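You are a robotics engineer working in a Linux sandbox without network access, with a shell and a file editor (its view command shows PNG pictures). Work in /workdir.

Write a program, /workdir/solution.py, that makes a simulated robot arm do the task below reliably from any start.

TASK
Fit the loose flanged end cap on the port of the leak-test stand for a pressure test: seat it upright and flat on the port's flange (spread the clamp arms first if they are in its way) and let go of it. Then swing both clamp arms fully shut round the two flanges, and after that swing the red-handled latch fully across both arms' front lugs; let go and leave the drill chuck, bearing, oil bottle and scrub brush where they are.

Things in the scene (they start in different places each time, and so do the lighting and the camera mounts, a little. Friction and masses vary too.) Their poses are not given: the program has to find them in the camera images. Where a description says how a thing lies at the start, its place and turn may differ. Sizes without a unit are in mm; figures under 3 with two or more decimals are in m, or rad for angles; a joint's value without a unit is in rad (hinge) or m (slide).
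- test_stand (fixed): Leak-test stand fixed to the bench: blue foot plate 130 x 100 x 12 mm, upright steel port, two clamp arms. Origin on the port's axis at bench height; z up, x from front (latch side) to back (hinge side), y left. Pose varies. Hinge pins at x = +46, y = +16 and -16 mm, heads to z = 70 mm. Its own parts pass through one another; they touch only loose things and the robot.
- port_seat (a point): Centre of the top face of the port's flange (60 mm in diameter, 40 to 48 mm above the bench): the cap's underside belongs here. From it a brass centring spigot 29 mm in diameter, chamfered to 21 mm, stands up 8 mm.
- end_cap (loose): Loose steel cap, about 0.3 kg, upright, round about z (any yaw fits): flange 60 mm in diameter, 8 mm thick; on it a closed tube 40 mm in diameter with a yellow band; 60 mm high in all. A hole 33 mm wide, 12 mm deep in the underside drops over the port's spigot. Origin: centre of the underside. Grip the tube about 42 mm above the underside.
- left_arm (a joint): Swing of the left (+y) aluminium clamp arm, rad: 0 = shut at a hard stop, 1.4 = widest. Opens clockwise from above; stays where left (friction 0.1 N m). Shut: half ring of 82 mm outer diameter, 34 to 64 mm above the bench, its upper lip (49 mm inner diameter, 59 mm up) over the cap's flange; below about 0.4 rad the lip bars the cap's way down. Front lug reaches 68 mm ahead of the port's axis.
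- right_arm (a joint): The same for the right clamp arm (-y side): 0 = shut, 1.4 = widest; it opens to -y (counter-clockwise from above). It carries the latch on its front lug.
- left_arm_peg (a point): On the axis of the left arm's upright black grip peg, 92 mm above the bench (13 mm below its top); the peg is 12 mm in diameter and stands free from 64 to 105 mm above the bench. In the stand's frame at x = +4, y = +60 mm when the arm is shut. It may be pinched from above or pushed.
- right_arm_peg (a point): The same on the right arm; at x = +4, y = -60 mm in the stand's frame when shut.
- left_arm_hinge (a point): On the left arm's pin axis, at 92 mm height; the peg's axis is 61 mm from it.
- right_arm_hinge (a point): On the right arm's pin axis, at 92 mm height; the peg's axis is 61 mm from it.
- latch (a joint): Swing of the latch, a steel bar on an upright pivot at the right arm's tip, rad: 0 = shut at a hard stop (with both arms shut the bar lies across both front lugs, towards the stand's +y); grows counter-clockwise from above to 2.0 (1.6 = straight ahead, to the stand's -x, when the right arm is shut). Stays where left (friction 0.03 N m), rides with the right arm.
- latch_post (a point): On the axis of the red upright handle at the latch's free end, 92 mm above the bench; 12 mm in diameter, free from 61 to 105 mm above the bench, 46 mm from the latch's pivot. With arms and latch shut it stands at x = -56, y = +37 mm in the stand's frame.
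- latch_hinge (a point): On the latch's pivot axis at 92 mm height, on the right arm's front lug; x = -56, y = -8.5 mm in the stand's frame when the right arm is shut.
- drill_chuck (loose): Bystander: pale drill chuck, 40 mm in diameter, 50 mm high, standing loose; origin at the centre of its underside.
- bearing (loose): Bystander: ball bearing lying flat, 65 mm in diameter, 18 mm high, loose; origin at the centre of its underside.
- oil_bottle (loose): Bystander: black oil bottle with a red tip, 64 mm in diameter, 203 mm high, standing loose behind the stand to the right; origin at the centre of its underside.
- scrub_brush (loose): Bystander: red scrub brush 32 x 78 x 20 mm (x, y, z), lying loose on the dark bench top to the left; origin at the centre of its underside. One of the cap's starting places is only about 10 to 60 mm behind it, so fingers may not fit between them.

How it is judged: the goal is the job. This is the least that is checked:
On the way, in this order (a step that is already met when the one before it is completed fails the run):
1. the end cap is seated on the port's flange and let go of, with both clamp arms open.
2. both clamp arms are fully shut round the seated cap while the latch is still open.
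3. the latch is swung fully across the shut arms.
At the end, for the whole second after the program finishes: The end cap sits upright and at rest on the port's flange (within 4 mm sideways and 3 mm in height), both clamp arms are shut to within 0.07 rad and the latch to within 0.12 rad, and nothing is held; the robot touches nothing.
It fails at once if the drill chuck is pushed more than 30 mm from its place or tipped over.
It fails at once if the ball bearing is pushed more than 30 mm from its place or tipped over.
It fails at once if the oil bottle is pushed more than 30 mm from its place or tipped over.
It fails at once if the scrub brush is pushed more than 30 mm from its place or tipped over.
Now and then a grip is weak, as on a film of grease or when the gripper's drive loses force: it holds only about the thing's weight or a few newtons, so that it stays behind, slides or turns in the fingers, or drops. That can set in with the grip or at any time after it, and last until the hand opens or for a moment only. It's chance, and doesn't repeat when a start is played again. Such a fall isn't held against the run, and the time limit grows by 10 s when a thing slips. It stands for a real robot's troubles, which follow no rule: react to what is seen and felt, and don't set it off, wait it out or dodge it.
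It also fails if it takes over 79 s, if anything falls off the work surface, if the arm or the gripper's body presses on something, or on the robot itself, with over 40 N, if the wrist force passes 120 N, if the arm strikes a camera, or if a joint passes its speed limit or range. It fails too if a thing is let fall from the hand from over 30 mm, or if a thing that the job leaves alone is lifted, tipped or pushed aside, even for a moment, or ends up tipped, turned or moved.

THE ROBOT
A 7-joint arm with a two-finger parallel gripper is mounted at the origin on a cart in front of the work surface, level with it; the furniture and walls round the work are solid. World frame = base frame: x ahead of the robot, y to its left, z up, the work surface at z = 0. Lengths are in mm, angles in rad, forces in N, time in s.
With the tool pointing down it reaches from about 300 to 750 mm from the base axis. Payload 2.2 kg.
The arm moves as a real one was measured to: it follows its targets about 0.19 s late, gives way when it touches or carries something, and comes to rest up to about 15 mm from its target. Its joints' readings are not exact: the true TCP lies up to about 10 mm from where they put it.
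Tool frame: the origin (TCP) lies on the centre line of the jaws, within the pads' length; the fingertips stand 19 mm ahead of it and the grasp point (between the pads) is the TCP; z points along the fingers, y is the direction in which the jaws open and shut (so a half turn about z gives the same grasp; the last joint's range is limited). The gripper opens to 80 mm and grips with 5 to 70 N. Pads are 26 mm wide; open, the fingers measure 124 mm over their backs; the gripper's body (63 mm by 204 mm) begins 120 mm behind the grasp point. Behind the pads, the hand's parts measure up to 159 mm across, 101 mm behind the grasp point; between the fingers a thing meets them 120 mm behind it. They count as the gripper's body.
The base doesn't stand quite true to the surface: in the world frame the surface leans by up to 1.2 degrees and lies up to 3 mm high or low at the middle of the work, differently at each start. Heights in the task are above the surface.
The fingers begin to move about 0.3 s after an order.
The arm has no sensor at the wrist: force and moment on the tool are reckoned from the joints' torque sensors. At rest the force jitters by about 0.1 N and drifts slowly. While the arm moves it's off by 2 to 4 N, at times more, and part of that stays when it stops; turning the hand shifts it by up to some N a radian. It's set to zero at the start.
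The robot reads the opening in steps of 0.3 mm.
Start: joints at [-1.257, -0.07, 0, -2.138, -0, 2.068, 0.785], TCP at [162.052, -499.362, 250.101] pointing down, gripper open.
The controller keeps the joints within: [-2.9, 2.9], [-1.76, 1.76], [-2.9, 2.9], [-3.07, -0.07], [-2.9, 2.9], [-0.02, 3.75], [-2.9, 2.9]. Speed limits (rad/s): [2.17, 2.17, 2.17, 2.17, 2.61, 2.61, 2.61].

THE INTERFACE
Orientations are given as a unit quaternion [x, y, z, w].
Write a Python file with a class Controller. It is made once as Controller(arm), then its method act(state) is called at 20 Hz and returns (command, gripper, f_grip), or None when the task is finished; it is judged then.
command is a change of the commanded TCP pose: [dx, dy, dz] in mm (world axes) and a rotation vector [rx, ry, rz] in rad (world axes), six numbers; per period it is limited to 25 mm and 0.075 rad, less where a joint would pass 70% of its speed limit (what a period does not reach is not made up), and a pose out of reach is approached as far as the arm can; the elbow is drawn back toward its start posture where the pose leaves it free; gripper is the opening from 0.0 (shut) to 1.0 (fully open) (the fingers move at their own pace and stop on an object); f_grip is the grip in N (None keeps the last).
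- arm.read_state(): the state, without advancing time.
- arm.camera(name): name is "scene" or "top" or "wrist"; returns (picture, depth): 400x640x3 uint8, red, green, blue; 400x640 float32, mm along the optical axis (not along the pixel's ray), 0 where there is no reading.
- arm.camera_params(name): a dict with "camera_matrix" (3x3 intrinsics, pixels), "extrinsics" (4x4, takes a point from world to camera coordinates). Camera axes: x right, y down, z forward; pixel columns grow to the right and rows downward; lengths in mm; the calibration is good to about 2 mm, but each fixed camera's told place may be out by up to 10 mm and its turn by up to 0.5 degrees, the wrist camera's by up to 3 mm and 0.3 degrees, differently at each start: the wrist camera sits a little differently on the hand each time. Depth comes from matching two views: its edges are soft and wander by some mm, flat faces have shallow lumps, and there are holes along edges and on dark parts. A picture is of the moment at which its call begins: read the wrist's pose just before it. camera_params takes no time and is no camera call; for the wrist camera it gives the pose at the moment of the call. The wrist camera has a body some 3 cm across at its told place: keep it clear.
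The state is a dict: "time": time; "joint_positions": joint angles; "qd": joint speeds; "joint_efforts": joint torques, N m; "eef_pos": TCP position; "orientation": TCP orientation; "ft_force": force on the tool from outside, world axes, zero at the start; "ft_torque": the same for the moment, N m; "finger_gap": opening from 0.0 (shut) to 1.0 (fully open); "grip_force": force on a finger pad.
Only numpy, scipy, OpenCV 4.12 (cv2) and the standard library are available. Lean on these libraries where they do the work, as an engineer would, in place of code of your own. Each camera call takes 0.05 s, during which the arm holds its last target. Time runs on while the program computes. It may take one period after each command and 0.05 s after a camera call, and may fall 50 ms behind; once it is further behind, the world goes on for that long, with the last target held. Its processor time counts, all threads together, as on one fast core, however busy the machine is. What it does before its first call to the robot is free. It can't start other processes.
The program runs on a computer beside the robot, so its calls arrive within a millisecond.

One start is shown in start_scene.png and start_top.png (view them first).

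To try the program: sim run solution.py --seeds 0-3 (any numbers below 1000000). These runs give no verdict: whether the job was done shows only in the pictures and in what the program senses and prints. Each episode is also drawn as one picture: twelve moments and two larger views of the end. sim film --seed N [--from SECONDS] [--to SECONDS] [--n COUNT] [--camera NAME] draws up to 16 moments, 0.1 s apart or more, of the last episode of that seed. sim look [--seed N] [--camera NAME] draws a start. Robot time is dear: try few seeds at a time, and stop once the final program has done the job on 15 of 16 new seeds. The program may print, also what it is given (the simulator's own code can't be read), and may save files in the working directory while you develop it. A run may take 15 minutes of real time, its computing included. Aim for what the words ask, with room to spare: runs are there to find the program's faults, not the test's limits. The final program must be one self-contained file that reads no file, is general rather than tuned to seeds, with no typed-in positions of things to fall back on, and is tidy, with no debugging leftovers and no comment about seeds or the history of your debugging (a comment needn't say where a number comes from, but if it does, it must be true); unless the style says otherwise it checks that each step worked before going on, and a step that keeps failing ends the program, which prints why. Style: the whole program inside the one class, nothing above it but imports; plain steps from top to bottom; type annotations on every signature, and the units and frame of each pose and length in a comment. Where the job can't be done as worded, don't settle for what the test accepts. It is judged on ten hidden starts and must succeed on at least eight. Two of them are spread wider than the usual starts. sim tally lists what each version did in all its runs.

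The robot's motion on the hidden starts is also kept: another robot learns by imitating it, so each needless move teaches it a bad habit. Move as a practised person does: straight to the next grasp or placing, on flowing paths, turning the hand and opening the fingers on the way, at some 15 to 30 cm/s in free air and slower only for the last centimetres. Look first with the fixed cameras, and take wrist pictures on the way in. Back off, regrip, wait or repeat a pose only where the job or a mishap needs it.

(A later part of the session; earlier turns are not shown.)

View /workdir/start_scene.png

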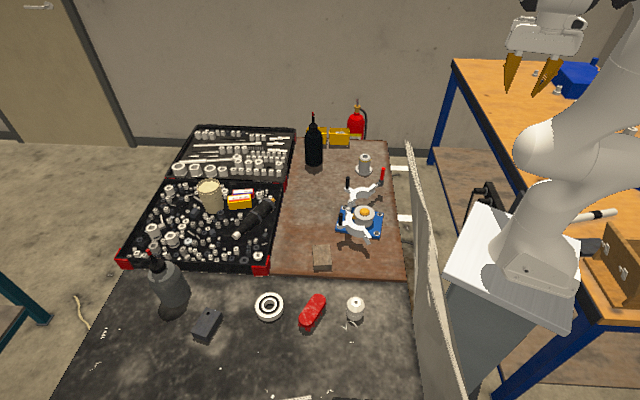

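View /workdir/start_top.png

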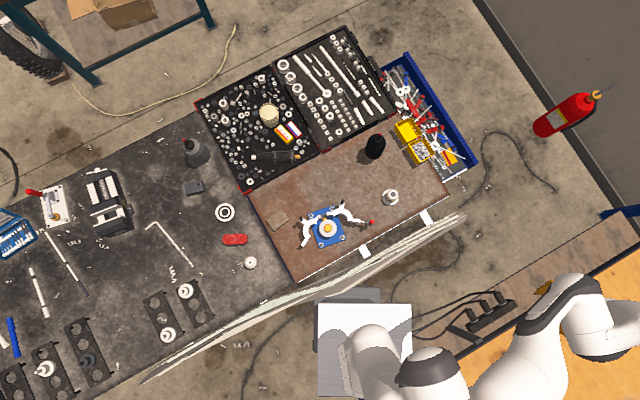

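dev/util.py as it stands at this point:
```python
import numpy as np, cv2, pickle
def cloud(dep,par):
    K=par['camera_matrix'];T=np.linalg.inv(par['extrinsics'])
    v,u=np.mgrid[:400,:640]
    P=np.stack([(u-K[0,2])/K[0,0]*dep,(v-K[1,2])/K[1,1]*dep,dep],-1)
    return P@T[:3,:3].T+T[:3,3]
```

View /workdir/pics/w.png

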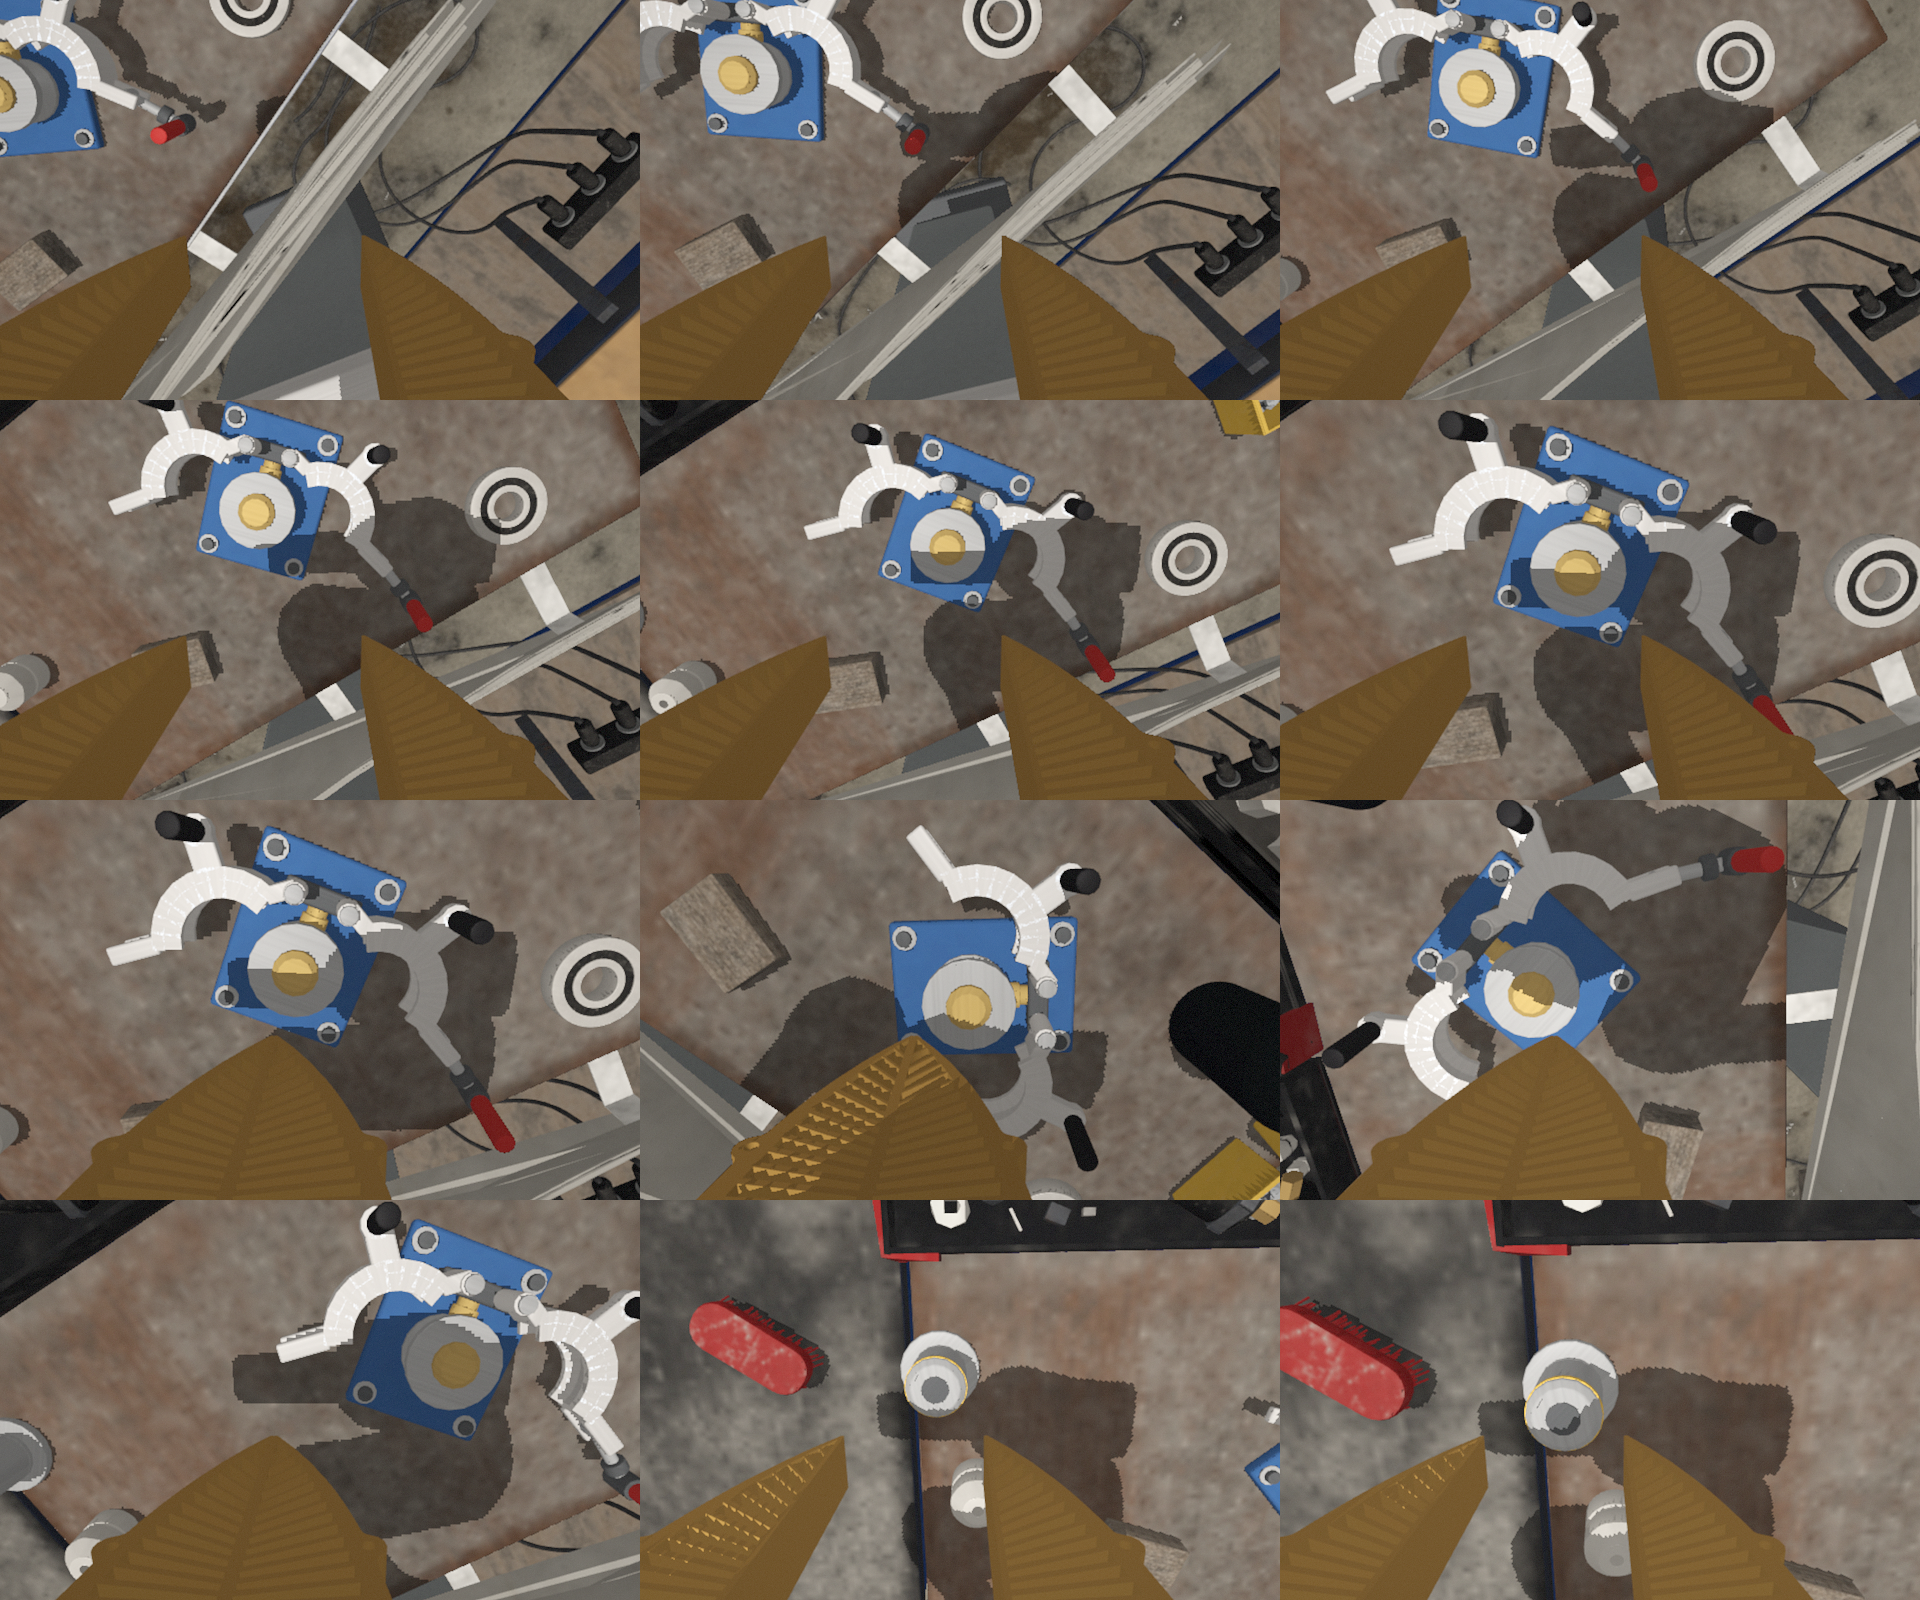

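```bash
cd /workdir; cat > dev/v4.py <<'E'
from util import *
from scipy.spatial.transform import Rotation as R
np.set_printoptions(precision=1,suppress=True,linewidth=200)
log,pics=pickle.load(open('data/ex1.pkl','rb'))
W=[p for p in pics if p[0]=='wrist']
out=[]
for k in (4,7,12):
    n,st,(im,dep),p=W[k];P=cloud(dep,p)
    h=cv2.applyColorMap(np.clip((P[...,2]+10)/130*255,0,255).astype(np.uint8),cv2.COLORMAP_TURBO); h[dep==0]=0
    out.append(np.hstack([im[...,::-1],h]))
cv2.imwrite('pics/h.png',np.vstack(out))
for k,(n,st,(im,dep),p) in enumerate(W):
    P=cloud(dep,p);hsv=cv2.cvtColor(im,cv2.COLOR_RGB2HSV)
    m=(hsv[...,0]>15)&(hsv[...,0]<30)&(hsv[...,1]>70)&(dep>0)&(P[...,2]>44)&(P[...,2]<70)&(np.hypot(P[...,0]-540,P[...,1]-35)<25)
    r=((hsv[...,0]<6)|(hsv[...,0]>172))&(hsv[...,1]>150)&(dep>0)&(P[...,2]>70)&(P[...,2]<125)
    b=(hsv[...,0]>95)&(hsv[...,0]<120)&(hsv[...,1]>100)&(dep>0)&(np.hypot(P[...,0]-540,P[...,1]-35)<95)
    print(k,st['eef_pos'],m.sum(),P[m].mean(0) if m.any() else 0,np.median(P[r],0) if r.any() else 0,np.median(P[b][:,2]) if b.any() else 0)
# finger profile
n,st,(im,dep),p=W[7]
T=np.eye(4);T[:3,:3]=R.from_quat(st['orientation']).as_matrix();T[:3,3]=st['eef_pos']
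P=(cloud(dep,p)-T[:3,3])@T[:3,:3]
hsv=cv2.cvtColor(im,cv2.COLOR_RGB2HSV); m=(hsv[...,0]>14)&(hsv[...,0]<25)&(hsv[...,1]>130)&(dep>0)&(dep<230)
m=cv2.erode(m.astype(np.uint8),np.ones((3,3)))>0
Q=P[m]
for z in range(20,-70,-5):
    q=Q[abs(Q[:,2]-z)<1.5]
    if len(q)>3: print(z,len(q),np.percentile(q[:,0],[10,50,90]),np.percentile(q[:,1],[1,99]))
S=[p[2][0][...,::-1] for p in pics if p[0]=='scene']
cv2.imwrite('pics/s.png',np.vstack([np.hstack([cv2.resize(S[i][0:250,200:450],None,fx=2.5,fy=2.5,interpolation=cv2.INTER_CUBIC) for i in r]) for r in ((1,2,3),(5,6,7))]))
E
python3 dev/v4.py
```

View /workdir/pics/h.png

View /workdir/pics/s.png

```text
0 [ 352.  -228.4  238.6] 0 0 [ 466.8 -100.1   95.9] 12.768040952069555
1 [ 394.4 -156.   236.4] 299 [542.2  16.6  57.9] [467.2 -98.6 102.4] 16.168948758541376
2 [432.1 -92.8 234.6] 1032 [548.8  24.2  60.2] [468.7 -95.2 104.9] 17.230395151245034
3 [468.3 -37.2 233.1] 1012 [549.3  25.4  60.9] [470.3 -91.7 103.6] 17.946355660108367
4 [495.3   0.5 231.2] 997 [549.6  26.5  61.3] [469.8 -90.1 101. ] 18.24630911838534
5 [524.1  35.4 228.2] 988 [550.   27.7  61. ] [469.5 -89.   97.9] 18.395033335284865
6 [527.4  35.4 148.8] 1686 [550.2  29.   60.8] [471.4 -87.7  84.6] 18.325992068879827
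7 [527.5  34.4 148.5] 1678 [550.3  29.1  60.9] [469.7 -87.   96.6] 18.37163695626265
8 [527.8  35.8 148.6] 1501 [551.1  29.2  60.9] [650.9  16.1  88.7] 18.103821441724108
9 [528.   32.9 148.5] 1616 [550.2  30.5  61.1] [470.  -85.3 103. ] 18.306660925913718
10 [522.8 134.5 149.3] 1759 [548.9  32.   61.4] [466.9 -82.3  73.3] 18.969609499892442
11 [457.5 353.  167.9] 0 0 0 17.397377340759817
12 [458.  352.5 109.1] 0 0 0 0
13 [403.  445.6 295.9] 0 0 0 0
14 [400.7 447.7 296. ] 323 [544.9  36.2  61.2] 0 19.546511804691534
15 30 [ 8.4  9.8 10.3] [-1.5  4.1]
10 94 [ 7.4  9.4 10.3] [-4.2  6.8]
5 104 [ 7.9  9.8 10.5] [-9.7  9.4]
0 192 [ 6.6  9.3 10.3] [-9.3 12.2]
-5 236 [ 7.3  9.3 10.5] [-11.8  14.4]
-10 236 [ 7.4  9.8 10.6] [-15.4  17.4]
-15 364 [ 7.4  9.5 10.5] [-17.   18.9]
-20 442 [ 7.2  9.4 10.6] [-19.3  21.3]
-25 453 [ 7.6  9.5 10.6] [-23.9  23. ]
-30 509 [ 7.8  9.5 10.4] [-23.9  25.3]
-35 691 [ 7.9  9.8 10.6] [-24.7  26.9]
-40 766 [ 8.5 10.  10.8] [-26.7  28.6]
-45 841 [ 8.5 10.  10.8] [-27.8  29.9]
-50 1099 [ 8.4 10.  10.8] [-29.4  31.8]
-55 1342 [ 8.5 10.  10.8] [-30.1  32.7]
-60 1555 [ 8.7 10.1 10.9] [-34.5  36.9]
-65 1684 [ 8.9 10.2 10.9] [-37.4  40. ]
```

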